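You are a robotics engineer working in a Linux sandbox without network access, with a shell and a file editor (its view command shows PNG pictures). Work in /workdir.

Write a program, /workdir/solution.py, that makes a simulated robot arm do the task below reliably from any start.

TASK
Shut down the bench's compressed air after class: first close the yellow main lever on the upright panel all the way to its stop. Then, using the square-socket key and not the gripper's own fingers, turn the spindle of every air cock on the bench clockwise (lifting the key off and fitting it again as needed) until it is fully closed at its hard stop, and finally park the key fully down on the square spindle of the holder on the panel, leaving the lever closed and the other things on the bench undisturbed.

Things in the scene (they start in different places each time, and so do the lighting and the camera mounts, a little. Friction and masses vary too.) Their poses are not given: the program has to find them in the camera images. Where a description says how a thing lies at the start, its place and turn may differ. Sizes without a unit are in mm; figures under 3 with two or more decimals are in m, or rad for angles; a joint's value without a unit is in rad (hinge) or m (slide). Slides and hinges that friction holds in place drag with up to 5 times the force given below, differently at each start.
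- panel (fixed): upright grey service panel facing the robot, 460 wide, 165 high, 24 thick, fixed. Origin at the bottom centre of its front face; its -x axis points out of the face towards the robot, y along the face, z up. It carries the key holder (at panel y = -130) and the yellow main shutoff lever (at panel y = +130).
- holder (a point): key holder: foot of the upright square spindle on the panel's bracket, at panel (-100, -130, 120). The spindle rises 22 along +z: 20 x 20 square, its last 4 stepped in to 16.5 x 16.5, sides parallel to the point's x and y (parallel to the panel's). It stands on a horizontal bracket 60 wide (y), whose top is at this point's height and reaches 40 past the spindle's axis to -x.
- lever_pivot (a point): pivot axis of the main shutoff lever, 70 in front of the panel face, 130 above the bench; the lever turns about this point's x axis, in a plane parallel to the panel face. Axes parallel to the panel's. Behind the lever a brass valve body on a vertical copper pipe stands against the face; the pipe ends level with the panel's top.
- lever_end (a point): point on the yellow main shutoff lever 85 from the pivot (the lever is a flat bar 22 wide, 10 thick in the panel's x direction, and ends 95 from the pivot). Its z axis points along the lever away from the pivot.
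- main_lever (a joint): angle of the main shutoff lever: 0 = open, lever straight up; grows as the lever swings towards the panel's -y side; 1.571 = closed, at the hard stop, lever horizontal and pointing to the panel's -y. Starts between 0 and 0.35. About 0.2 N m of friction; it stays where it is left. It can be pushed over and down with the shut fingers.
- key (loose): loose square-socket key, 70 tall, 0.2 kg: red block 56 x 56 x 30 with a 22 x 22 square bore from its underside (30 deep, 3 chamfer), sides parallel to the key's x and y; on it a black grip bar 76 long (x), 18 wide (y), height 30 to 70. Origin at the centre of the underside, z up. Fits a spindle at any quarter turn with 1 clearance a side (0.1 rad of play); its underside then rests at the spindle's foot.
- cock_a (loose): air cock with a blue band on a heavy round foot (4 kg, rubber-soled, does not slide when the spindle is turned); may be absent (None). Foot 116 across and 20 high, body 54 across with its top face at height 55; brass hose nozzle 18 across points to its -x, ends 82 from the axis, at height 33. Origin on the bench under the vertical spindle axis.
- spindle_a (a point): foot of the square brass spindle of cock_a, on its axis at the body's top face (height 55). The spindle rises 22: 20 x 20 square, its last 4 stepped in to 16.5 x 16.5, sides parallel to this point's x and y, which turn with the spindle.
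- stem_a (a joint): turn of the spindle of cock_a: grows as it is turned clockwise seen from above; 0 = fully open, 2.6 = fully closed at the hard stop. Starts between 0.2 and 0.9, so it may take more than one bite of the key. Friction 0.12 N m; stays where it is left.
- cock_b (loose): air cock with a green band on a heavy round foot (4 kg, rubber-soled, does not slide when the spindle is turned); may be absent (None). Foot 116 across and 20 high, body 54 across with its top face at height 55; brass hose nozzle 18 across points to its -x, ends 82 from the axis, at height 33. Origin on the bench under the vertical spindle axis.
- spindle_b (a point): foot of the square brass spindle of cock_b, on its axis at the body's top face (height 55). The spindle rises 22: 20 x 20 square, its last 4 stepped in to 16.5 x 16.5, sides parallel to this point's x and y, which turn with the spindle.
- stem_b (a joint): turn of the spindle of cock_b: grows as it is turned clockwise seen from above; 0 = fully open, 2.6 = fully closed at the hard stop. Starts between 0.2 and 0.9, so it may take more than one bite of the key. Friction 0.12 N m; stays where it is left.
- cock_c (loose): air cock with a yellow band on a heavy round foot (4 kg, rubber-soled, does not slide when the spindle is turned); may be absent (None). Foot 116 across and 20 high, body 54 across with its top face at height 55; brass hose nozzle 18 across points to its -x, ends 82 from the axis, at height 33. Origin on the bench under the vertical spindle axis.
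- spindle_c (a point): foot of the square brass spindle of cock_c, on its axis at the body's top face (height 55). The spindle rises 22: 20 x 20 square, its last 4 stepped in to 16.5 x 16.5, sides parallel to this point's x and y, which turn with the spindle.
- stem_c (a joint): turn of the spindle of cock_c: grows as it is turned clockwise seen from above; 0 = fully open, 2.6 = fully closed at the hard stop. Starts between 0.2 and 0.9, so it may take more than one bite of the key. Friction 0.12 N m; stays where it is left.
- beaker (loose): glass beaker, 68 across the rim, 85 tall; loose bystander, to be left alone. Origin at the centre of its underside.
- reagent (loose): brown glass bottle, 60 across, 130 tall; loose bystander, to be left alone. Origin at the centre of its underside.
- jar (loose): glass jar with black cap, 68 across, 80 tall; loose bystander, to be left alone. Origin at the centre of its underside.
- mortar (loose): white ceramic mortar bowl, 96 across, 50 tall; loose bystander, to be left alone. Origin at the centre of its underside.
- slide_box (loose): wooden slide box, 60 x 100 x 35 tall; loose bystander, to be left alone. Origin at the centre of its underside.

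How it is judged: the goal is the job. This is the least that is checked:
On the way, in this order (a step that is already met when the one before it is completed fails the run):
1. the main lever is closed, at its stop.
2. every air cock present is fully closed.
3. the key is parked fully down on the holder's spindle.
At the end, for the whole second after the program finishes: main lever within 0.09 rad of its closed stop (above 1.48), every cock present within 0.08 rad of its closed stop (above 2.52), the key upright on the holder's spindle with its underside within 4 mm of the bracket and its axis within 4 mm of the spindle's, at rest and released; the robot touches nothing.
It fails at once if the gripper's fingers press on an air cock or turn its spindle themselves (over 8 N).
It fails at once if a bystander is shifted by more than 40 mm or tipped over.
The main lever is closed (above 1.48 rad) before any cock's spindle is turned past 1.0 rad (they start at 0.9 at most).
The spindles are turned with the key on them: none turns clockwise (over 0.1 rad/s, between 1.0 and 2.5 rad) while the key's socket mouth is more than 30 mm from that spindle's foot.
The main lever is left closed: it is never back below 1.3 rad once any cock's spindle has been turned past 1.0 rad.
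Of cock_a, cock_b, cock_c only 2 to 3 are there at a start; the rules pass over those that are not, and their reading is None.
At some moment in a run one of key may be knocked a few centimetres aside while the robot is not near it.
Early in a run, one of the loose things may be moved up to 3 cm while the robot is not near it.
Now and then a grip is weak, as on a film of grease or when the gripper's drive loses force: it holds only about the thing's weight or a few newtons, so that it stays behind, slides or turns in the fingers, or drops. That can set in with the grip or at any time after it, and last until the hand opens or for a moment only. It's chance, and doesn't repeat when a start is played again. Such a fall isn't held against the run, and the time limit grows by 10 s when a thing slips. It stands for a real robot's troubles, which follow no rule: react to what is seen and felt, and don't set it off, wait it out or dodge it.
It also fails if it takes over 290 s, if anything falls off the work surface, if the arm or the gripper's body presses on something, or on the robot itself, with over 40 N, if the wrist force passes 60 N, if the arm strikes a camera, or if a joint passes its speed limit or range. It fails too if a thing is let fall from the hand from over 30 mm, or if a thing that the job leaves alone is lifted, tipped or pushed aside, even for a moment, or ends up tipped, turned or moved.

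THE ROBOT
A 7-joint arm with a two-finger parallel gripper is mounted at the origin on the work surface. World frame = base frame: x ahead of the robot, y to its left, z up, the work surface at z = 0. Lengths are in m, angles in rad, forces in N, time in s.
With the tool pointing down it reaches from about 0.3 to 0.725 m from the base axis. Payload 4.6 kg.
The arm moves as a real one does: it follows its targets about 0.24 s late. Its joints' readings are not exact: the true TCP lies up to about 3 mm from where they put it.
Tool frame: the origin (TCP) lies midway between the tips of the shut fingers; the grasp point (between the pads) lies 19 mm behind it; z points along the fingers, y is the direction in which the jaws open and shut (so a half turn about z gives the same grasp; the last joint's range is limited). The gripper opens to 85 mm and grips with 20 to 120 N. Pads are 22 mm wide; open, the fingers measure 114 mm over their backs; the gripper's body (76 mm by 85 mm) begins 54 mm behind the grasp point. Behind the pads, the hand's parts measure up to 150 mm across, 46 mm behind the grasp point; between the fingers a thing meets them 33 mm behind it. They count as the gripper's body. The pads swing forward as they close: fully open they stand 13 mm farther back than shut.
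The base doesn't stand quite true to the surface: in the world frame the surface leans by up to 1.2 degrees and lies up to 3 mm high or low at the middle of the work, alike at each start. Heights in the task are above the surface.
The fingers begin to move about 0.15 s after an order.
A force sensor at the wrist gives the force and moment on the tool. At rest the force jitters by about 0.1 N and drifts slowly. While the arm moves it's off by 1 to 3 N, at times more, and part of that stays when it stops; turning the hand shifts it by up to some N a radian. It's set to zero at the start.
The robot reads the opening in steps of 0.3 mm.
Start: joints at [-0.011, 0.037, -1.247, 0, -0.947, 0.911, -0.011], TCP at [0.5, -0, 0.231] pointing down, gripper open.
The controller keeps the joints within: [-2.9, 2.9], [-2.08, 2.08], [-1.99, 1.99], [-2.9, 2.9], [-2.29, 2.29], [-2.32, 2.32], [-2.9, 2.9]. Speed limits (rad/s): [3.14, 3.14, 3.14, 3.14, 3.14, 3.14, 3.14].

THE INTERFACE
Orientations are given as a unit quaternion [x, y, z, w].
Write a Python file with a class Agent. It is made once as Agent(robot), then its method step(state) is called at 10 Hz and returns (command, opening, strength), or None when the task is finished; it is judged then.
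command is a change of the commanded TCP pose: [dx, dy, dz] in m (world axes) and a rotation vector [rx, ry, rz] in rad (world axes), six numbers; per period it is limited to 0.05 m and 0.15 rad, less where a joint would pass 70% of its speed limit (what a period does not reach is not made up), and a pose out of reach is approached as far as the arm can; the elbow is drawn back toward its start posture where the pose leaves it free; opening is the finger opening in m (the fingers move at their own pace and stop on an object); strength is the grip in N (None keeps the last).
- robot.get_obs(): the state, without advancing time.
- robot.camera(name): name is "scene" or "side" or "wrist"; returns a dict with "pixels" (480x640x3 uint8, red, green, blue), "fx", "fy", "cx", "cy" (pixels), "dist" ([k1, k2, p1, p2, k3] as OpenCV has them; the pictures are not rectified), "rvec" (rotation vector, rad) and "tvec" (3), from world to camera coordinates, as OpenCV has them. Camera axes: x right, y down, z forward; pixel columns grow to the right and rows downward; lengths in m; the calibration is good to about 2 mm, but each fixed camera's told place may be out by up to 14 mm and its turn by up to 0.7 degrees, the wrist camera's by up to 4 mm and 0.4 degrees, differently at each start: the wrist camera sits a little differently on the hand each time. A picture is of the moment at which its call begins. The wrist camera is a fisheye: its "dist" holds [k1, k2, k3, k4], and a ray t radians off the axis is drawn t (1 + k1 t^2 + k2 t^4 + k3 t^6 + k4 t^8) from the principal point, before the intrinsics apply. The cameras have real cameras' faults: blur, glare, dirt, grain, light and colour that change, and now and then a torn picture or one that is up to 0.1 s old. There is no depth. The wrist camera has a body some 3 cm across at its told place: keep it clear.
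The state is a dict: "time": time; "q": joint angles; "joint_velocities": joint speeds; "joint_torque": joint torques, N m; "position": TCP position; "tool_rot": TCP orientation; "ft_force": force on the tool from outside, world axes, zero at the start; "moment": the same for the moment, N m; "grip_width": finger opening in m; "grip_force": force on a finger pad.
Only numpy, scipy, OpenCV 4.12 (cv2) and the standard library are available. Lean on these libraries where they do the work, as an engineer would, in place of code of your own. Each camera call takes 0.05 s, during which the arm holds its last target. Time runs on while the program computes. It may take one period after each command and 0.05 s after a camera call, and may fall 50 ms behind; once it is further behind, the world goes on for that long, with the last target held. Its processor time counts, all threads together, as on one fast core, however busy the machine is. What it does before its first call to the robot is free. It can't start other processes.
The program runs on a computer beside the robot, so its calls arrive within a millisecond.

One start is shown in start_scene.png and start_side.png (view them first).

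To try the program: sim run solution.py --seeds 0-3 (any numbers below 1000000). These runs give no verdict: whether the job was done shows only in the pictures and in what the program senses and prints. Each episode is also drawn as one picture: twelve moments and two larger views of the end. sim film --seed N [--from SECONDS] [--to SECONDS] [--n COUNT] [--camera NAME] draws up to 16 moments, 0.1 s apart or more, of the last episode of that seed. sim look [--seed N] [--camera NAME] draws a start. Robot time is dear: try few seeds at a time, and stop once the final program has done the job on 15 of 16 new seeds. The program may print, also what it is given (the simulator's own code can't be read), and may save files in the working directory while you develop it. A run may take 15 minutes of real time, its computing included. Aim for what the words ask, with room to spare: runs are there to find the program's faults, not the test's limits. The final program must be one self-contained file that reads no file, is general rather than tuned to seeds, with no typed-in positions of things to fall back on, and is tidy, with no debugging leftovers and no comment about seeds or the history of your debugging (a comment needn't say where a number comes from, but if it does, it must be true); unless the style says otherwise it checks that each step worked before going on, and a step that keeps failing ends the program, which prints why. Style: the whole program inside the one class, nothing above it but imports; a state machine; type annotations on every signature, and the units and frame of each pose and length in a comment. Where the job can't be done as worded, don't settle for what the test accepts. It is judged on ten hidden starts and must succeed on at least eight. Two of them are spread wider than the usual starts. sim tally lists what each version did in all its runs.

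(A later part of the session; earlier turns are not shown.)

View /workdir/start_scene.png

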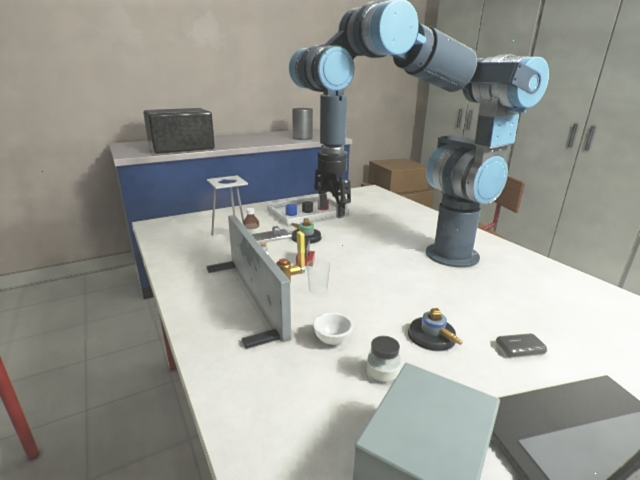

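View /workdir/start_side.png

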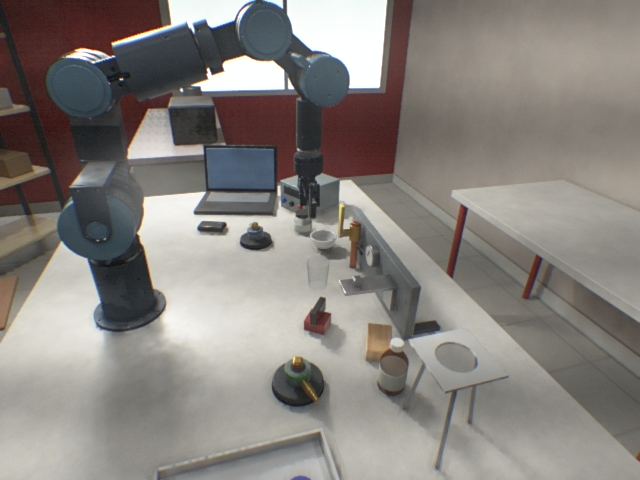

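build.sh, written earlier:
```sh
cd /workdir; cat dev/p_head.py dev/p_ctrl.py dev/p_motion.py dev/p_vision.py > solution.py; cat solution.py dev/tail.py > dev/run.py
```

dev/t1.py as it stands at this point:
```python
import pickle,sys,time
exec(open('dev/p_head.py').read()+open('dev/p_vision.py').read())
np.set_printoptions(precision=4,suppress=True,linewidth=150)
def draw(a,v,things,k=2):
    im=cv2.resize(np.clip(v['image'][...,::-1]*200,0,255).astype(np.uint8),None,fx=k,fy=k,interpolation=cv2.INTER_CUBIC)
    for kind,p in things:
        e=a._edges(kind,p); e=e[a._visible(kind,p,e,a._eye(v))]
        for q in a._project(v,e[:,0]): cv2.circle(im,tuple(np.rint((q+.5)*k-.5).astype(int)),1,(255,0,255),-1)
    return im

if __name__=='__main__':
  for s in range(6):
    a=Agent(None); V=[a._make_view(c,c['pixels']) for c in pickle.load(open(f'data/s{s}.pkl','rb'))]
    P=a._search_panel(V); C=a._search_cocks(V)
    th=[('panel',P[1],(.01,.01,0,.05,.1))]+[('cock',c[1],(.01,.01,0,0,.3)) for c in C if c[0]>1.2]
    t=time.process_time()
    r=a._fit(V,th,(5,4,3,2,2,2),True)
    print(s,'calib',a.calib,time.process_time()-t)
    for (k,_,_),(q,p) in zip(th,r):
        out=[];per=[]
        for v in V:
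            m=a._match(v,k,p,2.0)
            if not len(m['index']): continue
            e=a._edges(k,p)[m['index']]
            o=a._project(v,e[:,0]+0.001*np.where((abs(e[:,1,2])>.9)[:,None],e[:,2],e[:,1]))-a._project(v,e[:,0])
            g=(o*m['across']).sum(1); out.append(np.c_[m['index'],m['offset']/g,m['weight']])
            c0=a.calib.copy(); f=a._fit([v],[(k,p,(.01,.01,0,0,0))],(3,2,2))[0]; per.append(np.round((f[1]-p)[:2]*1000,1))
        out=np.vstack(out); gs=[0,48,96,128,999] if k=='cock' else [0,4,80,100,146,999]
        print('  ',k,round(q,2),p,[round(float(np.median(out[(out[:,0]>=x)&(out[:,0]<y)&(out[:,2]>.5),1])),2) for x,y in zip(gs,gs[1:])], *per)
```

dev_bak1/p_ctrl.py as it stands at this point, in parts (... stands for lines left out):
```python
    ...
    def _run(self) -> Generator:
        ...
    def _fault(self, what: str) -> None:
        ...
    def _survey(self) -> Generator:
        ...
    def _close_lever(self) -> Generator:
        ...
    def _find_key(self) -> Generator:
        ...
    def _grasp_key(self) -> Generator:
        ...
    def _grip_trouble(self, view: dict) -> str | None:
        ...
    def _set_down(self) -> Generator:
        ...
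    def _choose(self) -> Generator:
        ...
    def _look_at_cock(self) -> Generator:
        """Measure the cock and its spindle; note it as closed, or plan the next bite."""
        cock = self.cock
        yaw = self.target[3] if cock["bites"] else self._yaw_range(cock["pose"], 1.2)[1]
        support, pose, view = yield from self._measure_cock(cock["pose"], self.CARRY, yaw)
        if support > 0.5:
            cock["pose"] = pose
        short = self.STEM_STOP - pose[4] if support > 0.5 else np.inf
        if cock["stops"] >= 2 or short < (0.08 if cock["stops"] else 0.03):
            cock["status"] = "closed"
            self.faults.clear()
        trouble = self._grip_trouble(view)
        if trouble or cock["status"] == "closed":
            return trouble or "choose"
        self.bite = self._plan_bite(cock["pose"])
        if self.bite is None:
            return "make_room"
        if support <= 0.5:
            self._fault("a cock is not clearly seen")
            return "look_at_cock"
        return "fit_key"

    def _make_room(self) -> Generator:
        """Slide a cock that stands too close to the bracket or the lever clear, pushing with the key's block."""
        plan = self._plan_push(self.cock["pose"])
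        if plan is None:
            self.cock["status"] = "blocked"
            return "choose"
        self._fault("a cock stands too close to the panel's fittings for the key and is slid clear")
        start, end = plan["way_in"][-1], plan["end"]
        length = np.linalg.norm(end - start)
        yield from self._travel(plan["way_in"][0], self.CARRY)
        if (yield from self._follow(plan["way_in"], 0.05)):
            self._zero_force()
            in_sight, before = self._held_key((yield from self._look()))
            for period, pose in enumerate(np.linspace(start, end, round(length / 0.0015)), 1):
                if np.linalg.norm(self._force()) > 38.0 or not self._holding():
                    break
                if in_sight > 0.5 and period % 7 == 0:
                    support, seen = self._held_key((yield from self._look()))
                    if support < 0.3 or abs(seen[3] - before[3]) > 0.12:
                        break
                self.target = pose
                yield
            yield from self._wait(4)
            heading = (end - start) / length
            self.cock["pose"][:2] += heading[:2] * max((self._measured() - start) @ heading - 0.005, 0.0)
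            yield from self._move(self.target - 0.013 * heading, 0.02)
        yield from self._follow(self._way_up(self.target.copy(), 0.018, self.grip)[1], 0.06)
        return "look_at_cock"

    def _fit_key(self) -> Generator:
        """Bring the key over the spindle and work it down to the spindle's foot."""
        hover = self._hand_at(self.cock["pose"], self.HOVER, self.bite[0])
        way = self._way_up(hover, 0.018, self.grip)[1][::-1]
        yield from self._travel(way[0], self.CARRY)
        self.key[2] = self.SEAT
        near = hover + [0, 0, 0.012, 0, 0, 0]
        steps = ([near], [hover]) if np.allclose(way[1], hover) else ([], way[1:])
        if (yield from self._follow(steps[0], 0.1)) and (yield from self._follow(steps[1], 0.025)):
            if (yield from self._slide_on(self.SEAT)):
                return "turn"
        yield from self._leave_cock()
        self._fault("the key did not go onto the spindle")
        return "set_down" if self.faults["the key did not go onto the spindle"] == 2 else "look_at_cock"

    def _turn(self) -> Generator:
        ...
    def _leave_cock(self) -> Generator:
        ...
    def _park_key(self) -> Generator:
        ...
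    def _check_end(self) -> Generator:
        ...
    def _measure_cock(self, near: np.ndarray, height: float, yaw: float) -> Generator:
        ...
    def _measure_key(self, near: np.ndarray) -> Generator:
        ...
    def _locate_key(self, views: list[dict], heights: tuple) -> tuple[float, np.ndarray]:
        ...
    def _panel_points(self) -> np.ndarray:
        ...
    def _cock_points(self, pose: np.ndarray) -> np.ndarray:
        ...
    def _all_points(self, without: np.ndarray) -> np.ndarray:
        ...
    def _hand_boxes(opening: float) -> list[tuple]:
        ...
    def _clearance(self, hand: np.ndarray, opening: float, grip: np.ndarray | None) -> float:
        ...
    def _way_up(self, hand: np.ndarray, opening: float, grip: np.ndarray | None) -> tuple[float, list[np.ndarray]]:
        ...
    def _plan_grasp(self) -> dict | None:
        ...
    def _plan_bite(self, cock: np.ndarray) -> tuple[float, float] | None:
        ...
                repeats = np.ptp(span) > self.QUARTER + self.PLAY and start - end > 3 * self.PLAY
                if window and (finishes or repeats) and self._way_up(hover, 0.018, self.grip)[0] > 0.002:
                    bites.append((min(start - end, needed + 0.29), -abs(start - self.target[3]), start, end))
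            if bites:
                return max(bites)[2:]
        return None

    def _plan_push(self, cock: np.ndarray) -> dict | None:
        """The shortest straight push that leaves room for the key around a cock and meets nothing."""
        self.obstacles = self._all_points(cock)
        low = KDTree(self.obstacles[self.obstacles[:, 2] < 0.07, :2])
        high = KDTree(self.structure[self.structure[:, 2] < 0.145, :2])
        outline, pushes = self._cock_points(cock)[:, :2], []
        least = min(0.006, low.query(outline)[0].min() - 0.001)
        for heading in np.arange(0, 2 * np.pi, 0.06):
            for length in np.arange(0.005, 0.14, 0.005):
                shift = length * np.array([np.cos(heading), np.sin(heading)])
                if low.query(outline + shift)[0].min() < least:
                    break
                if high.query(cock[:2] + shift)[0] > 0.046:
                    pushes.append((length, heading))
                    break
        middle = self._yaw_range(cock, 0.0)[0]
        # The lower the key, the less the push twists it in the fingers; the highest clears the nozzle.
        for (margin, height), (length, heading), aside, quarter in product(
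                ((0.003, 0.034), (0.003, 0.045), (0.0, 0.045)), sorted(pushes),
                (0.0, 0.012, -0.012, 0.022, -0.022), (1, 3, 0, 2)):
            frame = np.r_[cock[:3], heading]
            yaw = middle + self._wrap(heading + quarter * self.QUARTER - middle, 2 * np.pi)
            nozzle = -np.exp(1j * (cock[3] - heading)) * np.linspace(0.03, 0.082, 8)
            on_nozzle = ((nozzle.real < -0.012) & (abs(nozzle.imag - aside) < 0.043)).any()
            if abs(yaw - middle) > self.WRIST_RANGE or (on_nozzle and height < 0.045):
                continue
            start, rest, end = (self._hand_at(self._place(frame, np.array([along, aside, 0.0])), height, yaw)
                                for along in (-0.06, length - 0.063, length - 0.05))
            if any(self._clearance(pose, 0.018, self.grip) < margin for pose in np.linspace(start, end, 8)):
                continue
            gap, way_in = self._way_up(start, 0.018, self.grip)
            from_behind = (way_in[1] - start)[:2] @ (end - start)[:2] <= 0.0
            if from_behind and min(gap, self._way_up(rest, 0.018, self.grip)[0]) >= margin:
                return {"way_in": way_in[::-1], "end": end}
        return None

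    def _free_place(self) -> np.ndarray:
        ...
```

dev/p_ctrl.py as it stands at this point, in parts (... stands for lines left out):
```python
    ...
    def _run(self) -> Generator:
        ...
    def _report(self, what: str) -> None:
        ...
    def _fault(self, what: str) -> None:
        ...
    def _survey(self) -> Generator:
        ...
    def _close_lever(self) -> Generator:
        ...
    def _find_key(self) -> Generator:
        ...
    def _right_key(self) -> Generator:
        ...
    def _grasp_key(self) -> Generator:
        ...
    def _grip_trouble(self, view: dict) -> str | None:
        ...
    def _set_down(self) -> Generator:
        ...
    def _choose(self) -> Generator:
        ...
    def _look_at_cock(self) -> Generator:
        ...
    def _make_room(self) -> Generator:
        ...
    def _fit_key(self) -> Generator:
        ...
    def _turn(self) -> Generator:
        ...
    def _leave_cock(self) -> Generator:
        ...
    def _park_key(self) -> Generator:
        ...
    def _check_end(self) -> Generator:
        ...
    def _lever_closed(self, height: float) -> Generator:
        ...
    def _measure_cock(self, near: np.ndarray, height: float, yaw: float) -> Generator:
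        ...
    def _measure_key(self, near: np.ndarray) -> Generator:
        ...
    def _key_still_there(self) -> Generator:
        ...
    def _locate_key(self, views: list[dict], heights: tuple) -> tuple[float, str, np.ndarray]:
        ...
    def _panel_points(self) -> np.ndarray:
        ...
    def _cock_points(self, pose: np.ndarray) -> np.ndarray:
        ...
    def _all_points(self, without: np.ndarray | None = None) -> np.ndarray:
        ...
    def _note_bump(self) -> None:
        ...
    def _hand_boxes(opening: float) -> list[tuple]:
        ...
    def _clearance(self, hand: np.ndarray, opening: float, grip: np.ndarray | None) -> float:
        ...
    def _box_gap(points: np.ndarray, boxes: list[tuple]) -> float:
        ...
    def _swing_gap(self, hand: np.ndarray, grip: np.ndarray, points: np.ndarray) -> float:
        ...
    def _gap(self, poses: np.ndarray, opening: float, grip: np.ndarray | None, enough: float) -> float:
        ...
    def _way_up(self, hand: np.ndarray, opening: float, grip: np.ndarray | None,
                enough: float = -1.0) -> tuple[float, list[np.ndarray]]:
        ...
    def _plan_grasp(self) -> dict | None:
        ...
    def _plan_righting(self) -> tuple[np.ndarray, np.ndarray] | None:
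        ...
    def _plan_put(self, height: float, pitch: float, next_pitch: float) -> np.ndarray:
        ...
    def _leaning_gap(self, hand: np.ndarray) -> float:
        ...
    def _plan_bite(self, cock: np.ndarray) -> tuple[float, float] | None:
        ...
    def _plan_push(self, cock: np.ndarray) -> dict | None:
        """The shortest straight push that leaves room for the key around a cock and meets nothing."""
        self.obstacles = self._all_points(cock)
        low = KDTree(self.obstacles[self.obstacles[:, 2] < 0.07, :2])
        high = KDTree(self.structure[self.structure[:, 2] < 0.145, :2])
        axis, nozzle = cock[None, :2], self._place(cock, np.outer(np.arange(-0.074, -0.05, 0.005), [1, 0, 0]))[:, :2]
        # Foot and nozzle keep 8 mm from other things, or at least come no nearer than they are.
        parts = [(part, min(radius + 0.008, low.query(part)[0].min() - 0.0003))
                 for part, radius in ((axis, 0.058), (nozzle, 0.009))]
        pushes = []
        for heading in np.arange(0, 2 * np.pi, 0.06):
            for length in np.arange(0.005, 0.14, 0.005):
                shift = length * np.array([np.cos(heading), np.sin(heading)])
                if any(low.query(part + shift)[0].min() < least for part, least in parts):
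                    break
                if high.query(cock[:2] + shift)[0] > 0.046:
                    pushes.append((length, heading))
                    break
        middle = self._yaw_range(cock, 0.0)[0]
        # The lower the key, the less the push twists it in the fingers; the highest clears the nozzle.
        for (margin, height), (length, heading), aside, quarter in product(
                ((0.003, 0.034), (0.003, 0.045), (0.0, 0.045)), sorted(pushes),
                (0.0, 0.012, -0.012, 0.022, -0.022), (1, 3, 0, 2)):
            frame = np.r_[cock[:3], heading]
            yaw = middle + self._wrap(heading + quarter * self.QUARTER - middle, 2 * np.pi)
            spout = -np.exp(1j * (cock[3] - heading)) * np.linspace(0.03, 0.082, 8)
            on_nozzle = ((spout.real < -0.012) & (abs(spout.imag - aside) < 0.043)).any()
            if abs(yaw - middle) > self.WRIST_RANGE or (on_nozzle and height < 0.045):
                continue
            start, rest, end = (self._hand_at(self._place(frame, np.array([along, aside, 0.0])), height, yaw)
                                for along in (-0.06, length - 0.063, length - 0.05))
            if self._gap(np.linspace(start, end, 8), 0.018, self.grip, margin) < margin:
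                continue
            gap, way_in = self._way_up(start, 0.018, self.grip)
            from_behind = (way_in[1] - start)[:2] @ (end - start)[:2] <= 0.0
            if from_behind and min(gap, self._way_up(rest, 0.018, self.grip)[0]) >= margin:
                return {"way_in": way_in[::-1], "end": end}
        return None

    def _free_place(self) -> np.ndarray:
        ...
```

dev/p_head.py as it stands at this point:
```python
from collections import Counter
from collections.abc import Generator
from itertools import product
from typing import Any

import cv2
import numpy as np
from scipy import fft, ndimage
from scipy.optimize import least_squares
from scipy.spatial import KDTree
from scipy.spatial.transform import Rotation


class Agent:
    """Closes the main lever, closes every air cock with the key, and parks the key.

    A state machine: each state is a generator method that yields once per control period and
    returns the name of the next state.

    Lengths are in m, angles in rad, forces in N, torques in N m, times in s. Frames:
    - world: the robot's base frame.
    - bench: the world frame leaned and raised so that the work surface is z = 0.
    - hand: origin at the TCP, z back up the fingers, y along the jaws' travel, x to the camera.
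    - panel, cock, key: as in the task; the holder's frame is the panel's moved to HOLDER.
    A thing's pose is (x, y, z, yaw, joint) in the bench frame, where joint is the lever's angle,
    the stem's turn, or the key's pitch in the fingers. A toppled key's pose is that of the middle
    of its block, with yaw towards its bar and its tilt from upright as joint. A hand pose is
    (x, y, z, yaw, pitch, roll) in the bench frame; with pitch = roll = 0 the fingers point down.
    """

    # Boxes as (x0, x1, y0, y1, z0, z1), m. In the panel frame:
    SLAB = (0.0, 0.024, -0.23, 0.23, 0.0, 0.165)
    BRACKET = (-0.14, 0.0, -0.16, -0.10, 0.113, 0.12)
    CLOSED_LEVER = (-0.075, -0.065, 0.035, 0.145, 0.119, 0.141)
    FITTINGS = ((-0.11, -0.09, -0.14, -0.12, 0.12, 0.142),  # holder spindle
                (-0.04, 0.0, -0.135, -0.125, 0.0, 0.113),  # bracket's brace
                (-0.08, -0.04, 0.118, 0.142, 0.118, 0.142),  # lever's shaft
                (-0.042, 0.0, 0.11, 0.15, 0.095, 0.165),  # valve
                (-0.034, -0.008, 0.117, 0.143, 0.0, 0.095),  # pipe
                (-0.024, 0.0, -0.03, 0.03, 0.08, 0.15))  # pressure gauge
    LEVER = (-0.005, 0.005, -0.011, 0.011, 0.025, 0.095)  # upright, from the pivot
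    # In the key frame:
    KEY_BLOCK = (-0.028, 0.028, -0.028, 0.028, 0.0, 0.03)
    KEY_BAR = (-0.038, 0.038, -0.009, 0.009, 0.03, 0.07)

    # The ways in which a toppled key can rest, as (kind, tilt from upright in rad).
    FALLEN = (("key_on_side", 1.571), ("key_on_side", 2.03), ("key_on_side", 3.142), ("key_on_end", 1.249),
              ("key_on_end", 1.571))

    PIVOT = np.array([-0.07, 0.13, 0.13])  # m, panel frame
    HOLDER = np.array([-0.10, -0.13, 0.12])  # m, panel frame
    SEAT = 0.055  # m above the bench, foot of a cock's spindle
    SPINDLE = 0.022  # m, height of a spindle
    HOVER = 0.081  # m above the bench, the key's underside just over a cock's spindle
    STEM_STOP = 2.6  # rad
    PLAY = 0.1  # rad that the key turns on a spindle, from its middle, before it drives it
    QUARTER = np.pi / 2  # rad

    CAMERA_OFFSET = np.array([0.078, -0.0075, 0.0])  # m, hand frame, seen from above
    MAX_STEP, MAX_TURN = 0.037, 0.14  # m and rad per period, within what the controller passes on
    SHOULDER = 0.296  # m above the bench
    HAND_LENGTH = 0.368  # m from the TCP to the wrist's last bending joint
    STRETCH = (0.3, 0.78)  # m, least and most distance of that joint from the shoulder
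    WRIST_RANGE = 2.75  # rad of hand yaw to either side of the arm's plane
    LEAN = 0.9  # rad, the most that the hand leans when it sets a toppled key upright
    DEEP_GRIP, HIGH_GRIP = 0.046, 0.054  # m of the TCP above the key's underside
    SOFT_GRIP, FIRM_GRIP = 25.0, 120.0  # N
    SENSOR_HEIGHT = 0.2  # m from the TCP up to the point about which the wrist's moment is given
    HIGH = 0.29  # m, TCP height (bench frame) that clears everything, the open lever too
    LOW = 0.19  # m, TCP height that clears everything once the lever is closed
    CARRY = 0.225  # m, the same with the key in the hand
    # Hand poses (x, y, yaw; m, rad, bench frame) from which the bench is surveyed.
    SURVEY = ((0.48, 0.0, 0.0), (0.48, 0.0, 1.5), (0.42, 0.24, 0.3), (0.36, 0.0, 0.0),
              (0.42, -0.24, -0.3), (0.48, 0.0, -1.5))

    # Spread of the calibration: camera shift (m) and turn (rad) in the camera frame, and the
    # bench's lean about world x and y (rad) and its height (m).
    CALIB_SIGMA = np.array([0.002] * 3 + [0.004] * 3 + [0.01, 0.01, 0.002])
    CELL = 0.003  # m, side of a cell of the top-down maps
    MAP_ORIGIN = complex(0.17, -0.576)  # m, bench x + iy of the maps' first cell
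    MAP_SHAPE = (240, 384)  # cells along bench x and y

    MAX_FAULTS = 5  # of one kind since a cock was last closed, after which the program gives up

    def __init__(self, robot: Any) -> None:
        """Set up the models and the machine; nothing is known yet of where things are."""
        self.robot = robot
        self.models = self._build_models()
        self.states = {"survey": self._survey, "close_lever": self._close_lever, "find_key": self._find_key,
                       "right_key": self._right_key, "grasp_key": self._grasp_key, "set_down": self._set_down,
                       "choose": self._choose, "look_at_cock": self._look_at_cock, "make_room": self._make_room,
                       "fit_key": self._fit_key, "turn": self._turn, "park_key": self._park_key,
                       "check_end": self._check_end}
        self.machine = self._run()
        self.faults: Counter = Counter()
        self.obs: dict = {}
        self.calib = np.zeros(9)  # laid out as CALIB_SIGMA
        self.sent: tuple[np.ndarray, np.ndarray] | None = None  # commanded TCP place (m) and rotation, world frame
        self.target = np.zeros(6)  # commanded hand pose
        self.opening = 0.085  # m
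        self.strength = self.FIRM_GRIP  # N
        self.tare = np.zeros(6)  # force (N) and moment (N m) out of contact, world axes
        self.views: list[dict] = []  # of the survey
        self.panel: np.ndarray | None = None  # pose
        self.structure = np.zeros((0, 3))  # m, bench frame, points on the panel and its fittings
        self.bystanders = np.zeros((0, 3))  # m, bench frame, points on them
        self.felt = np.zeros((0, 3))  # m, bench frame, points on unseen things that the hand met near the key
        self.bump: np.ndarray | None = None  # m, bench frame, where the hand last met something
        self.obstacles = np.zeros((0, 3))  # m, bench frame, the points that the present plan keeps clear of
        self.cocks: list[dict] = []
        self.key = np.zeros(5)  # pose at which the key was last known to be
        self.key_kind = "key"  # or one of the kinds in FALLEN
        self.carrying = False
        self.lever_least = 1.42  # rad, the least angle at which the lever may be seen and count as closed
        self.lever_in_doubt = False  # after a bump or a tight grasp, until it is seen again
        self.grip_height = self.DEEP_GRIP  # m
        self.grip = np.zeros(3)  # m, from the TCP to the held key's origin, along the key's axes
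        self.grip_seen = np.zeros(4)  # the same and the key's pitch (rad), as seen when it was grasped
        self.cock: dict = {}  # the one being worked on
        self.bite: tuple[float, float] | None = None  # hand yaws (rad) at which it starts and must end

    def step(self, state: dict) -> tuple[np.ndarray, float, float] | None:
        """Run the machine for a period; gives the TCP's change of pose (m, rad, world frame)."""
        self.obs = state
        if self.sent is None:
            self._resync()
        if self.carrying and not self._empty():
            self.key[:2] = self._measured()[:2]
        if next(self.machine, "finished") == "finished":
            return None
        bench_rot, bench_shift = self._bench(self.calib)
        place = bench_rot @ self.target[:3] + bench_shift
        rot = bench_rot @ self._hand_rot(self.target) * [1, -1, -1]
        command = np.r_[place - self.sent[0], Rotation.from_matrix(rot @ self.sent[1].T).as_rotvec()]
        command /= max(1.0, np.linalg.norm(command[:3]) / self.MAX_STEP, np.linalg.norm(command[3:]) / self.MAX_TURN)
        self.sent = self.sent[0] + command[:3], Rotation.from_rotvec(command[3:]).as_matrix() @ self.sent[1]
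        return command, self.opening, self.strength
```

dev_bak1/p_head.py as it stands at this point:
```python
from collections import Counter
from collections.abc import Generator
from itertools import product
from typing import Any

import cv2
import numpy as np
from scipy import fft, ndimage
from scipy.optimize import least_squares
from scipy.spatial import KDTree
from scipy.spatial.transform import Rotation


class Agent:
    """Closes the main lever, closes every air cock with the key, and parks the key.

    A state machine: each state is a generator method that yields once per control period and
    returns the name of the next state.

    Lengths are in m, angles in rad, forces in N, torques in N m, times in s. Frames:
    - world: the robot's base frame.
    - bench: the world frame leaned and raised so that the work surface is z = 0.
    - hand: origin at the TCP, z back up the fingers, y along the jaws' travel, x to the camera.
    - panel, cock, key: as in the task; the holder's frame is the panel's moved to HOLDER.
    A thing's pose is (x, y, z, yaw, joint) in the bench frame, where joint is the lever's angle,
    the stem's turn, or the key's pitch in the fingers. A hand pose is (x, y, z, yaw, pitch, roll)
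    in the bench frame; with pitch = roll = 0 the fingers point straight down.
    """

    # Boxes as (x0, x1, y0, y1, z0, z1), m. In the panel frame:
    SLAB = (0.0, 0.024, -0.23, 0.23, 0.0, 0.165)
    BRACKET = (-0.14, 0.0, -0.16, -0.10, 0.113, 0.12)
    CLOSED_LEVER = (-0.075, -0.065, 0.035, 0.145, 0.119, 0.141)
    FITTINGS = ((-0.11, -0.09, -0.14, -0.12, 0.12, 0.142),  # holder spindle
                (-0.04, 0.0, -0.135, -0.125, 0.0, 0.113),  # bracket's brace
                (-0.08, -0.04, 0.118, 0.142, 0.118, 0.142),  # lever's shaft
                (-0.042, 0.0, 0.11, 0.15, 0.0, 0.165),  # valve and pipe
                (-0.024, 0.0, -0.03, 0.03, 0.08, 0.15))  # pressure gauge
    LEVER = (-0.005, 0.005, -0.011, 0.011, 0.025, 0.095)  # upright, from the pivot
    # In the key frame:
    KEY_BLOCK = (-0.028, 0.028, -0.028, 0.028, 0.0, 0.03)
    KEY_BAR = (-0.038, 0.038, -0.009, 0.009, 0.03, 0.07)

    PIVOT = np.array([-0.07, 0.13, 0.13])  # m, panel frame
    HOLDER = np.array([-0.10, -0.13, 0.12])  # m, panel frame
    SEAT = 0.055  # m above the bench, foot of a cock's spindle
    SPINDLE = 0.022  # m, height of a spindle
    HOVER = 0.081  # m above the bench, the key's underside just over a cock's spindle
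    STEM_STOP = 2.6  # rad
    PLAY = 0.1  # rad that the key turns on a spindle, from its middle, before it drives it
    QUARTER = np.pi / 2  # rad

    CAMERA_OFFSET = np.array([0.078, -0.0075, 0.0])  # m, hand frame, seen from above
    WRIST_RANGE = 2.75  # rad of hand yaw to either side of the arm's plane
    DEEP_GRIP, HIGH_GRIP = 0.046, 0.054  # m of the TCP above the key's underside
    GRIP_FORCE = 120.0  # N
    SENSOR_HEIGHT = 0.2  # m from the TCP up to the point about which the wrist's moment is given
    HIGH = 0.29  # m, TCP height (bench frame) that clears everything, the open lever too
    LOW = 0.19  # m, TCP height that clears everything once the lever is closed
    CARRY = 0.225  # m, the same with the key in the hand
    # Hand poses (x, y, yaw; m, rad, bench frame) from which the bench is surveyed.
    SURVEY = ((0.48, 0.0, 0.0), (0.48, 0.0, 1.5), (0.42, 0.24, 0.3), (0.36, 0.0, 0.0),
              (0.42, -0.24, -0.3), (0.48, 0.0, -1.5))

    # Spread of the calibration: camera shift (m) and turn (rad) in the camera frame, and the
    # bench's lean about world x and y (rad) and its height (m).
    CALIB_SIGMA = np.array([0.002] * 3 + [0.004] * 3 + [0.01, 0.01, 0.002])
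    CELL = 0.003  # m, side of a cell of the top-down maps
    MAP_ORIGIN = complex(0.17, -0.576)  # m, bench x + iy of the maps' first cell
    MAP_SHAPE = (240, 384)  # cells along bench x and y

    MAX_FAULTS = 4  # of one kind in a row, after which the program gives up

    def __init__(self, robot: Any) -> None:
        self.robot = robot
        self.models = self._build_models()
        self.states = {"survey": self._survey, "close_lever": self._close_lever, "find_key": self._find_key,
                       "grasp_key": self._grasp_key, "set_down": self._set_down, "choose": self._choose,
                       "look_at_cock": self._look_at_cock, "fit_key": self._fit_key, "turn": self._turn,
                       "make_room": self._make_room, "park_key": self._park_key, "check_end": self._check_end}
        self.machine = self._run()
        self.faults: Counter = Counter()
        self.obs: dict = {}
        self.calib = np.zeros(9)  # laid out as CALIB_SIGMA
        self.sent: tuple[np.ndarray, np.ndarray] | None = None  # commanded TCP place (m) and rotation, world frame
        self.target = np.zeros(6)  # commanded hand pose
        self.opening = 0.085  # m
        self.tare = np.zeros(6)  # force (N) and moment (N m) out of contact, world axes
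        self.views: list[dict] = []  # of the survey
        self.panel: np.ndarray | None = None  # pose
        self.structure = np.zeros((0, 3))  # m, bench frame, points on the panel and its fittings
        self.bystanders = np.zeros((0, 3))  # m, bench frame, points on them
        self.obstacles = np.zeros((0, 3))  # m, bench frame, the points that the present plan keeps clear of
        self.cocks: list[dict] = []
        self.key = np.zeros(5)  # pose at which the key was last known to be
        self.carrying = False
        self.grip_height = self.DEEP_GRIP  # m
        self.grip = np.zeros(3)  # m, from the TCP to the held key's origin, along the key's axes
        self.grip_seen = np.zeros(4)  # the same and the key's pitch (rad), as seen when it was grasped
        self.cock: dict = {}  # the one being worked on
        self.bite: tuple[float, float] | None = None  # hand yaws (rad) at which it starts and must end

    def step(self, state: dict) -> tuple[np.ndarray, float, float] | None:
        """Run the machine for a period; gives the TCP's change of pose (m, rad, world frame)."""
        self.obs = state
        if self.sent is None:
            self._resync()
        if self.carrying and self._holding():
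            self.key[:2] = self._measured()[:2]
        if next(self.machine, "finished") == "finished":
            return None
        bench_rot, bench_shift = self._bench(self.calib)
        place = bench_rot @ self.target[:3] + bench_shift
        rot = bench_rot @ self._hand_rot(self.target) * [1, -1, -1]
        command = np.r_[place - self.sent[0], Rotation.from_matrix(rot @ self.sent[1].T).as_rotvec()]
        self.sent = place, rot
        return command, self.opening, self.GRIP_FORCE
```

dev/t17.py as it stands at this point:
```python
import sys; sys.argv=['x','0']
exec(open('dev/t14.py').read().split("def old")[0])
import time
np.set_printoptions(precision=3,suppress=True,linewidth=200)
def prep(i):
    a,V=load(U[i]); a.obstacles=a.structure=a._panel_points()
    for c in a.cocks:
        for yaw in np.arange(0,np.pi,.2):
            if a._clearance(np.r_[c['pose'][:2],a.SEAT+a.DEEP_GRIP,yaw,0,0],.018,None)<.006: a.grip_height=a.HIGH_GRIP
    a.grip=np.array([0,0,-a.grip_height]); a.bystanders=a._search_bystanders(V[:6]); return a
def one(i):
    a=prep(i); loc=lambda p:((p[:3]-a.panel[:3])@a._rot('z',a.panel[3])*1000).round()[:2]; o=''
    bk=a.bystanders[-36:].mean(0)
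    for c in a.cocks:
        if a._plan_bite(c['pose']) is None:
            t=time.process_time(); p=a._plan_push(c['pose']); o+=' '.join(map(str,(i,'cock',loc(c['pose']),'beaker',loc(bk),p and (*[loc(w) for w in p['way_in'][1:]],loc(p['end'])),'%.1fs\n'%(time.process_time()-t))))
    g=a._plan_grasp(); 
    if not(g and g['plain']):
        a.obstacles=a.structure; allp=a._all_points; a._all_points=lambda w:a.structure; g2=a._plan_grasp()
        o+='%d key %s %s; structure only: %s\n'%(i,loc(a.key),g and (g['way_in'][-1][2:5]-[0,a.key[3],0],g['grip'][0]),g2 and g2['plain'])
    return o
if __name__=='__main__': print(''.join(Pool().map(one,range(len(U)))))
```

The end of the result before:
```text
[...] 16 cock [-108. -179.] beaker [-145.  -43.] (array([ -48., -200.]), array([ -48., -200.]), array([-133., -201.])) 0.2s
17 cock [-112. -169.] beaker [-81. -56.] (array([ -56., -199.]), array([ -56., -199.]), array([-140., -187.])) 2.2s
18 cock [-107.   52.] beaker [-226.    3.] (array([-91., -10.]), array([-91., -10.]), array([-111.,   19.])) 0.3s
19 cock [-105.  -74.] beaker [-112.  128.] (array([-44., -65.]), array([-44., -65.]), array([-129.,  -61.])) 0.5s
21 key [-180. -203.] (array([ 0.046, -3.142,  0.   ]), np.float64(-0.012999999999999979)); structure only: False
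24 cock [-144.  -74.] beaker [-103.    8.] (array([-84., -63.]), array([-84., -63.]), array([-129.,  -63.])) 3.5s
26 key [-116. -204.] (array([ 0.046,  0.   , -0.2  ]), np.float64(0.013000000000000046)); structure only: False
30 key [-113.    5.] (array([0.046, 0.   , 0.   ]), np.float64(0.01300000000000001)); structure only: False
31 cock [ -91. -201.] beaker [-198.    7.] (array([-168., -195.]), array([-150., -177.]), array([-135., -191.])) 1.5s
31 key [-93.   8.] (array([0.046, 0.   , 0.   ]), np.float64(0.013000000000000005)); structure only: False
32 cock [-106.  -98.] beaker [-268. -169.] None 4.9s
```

```bash
cd /workdir && python3 - <<'E'
def sub(f,a,b,n=1):
    s=open(f).read(); assert s.count(a)>=1,(f,a); open(f,'w').write(s.replace(a,b) if n==0 else s.replace(a,b,n))
c='dev/p_ctrl.py'; m='dev/p_motion.py'; h='dev/p_head.py'; v='dev/p_vision.py'
sub(c,'''    def _plan_push(self, cock: np.ndarray) -> dict | None:
        """The shortest straight push that leaves room for the key around a cock and meets nothing."""
''','''    def _plan_slides(self, cock: np.ndarray) -> list[tuple[float, float]]:
        """Straight slides (length in m, heading in rad) that give the key room around a cock, shortest first."""
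''')
sub(c,'''        pushes = []
''','''        slides = []
''')
sub(c,'''                    pushes.append((length, heading))
                    break
        middle = self._yaw_range(cock, 0.0)[0]
''','''                    slides.append((length, heading))
                    break
        return sorted(slides)

    def _plan_tow(self, cock: np.ndarray, slides: list[tuple[float, float]]) -> tuple[float, np.ndarray] | None:
        """Hand yaw (rad) at which the key fits on a cock, and the shift (m, bench frame) by which to tow it."""
        low, high = self._yaw_range(cock, self.WRIST_RANGE)
        first = high - (high - (cock[3] - cock[4])) % self.QUARTER
        yaws = [yaw for fit in np.arange(first, low, -self.QUARTER) for yaw in (fit, fit - 0.05, fit + 0.05)
                if self._way_up(self._hand_at(cock, self.HOVER, yaw), 0.018, self.grip, 0.0025)[1]]
        for (length, heading), yaw in product(slides, yaws):
            shift = (length + 0.003) * np.array([np.cos(heading), np.sin(heading), 0.0])
            seated = self._hand_at(cock, self.SEAT, yaw)
            if self._gap(np.linspace(seated, seated + np.r_[shift, 0, 0, 0], 8), 0.018, self.grip, 0.0025) >= 0.0025:
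                return yaw, shift
        return None

    def _plan_push(self, cock: np.ndarray, slides: list[tuple[float, float]]) -> dict | None:
        """The way in and the last hand pose for pushing a cock along one of the slides with the key's block."""
        middle = self._yaw_range(cock, 0.0)[0]
''')
sub(c,'sorted(pushes),','slides,')
sub(c,'''        """Slide a cock that stands too close to the bracket or the lever clear, pushing with the key's block."""
        plan = self._plan_push(self.cock["pose"])
        if plan is None:
            self.cock["status"] = "blocked"
            return "choose"
        self._fault("a cock stands too close to the panel's fittings for the key and is slid clear")
''','''        """Choose how to slide a cock clear that stands too close to the bracket or the lever to be turned."""
        yield
        slides = self._plan_slides(self.cock["pose"])
        tow = self._plan_tow(self.cock["pose"], slides)
        self.push = None if tow else self._plan_push(self.cock["pose"], slides)
        if not (tow or self.push):
            self.cock["status"] = "blocked"
            return "choose"
        self._fault("a cock stands too close to the panel's fittings for the key and is slid clear")
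        if self.push:
            return "push_cock"
        self.bite, self.tow = (tow[0], tow[0]), tow[1]
        return "fit_key"

    def _tow_cock(self) -> Generator:
        """Slide the cock clear by the key on its spindle, then take the key off."""
        start = self._measured()
        self.target[2] = start[2] + 0.0015
        periods = round(np.linalg.norm(self.tow) / 0.001)
        for _ in range(periods):
            if np.linalg.norm(self._force()) > 42.0 or not self._holding():
                break
            self.target[:3] += self.tow / periods
            yield
        for _ in range(12):
            self._comply()
            yield
        self.cock["pose"][:2] += (self._measured() - start)[:2]
        yield from self._leave_cock()
        return "look_at_cock"

    def _push_cock(self) -> Generator:
        """Slide the cock clear by pushing its body with the key's block."""
        plan = self.push
''')
sub(c,'''        self.bite = self._plan_bite(cock["pose"])
        if self.bite is None:
            return "make_room"
        if support <= 0.5:
            self._fault("a cock is not clearly seen")
            return "look_at_cock"
''','''        self.bite, self.tow = self._plan_bite(cock["pose"]), None
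        if self.bite is None:
            return "make_room"
        if support <= 0.5:
            self._fault("a cock is not clearly seen")
            return "look_at_cock"
''')
sub(c,'''                return "turn"
''','''                return "turn" if self.tow is None else "tow_cock"
''')
sub(h,'''"fit_key": self._fit_key, "turn": self._turn, "park_key": self._park_key,
                       "check_end": self._check_end}''','''"push_cock": self._push_cock, "fit_key": self._fit_key, "tow_cock": self._tow_cock,
                       "turn": self._turn, "park_key": self._park_key, "check_end": self._check_end}''')
sub(h,'''at which it starts and must end
''','''at which it starts and must end
        self.tow: np.ndarray | None = None  # m, bench frame, by which the fitted key is to slide the cock
        self.push: dict | None = None  # plan for sliding it without fitting the key
''')
E
sh dev/build.sh; awk 'length>120{print FILENAME":"FNR": "$0}' dev/p_*.py; python3 - <<'E'
s=open('/workdir/dev/t17.py').read()
a=s.index("            t=time.process_time(); p=a._plan_push"); b=s.index("    return o")
s=s[:a]+'''            t=time.process_time(); S=a._plan_slides(c['pose']); T=[]
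            for st in np.arange(0,1.57,.16):
                c['pose'][4]=st; r=a._plan_tow(c['pose'],S); T.append(r and (r[1][:2]*1000).round().astype(int).tolist())
            o+='%d %s %s %.1fs\\n'%(i,loc(c['pose']),T,(time.process_time()-t)/10)
'''+s[b:]
open('/workdir/dev/t18.py','w').write(s)
E
export OMP_NUM_THREADS=1 OPENBLAS_NUM_THREADS=1; python3 dev/t18.py
```

```text
0 [-97.  23.] [None, None, None, None, None, None, None, [-27, 9], [-27, 9], None] 1.6s
8 [-87.  40.] [None, None, None, None, None, None, None, None, None, None] 2.1s
14 [-103.   40.] [[-21, 10], [-21, 10], [-21, 10], [-21, 10], [-21, 10], [-21, 10], [-21, 10], [-21, 10], [-21, 10], [-21, 10]] 1.2s
16 [-108. -179.] [None, None, None, None, None, None, None, None, None, None] 1.6s
17 [-112. -169.] [None, None, None, None, None, None, None, None, None, None] 1.5s
18 [-107.   52.] [[-16, 23], [-16, 23], [-16, 23], [-16, 23], [-16, 23], [-16, 23], [-16, 23], [-16, 23], None, [-16, 23]] 1.3s
19 [-105.  -74.] [None, None, None, None, None, None, None, None, None, None] 1.8s
24 [-144.  -74.] [None, None, None, None, None, None, None, None, None, None] 1.7s
31 [ -91. -201.] [[-1, -8], [-1, -8], [-1, -8], [-1, -8], [-1, -8], [-1, -8], [-1, -8], [-1, -8], [-1, -8], [-1, -8]] 0.5s
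32 [-106.  -98.] [None, None, None, None, None, None, None, None, None, None] 1.3s
```

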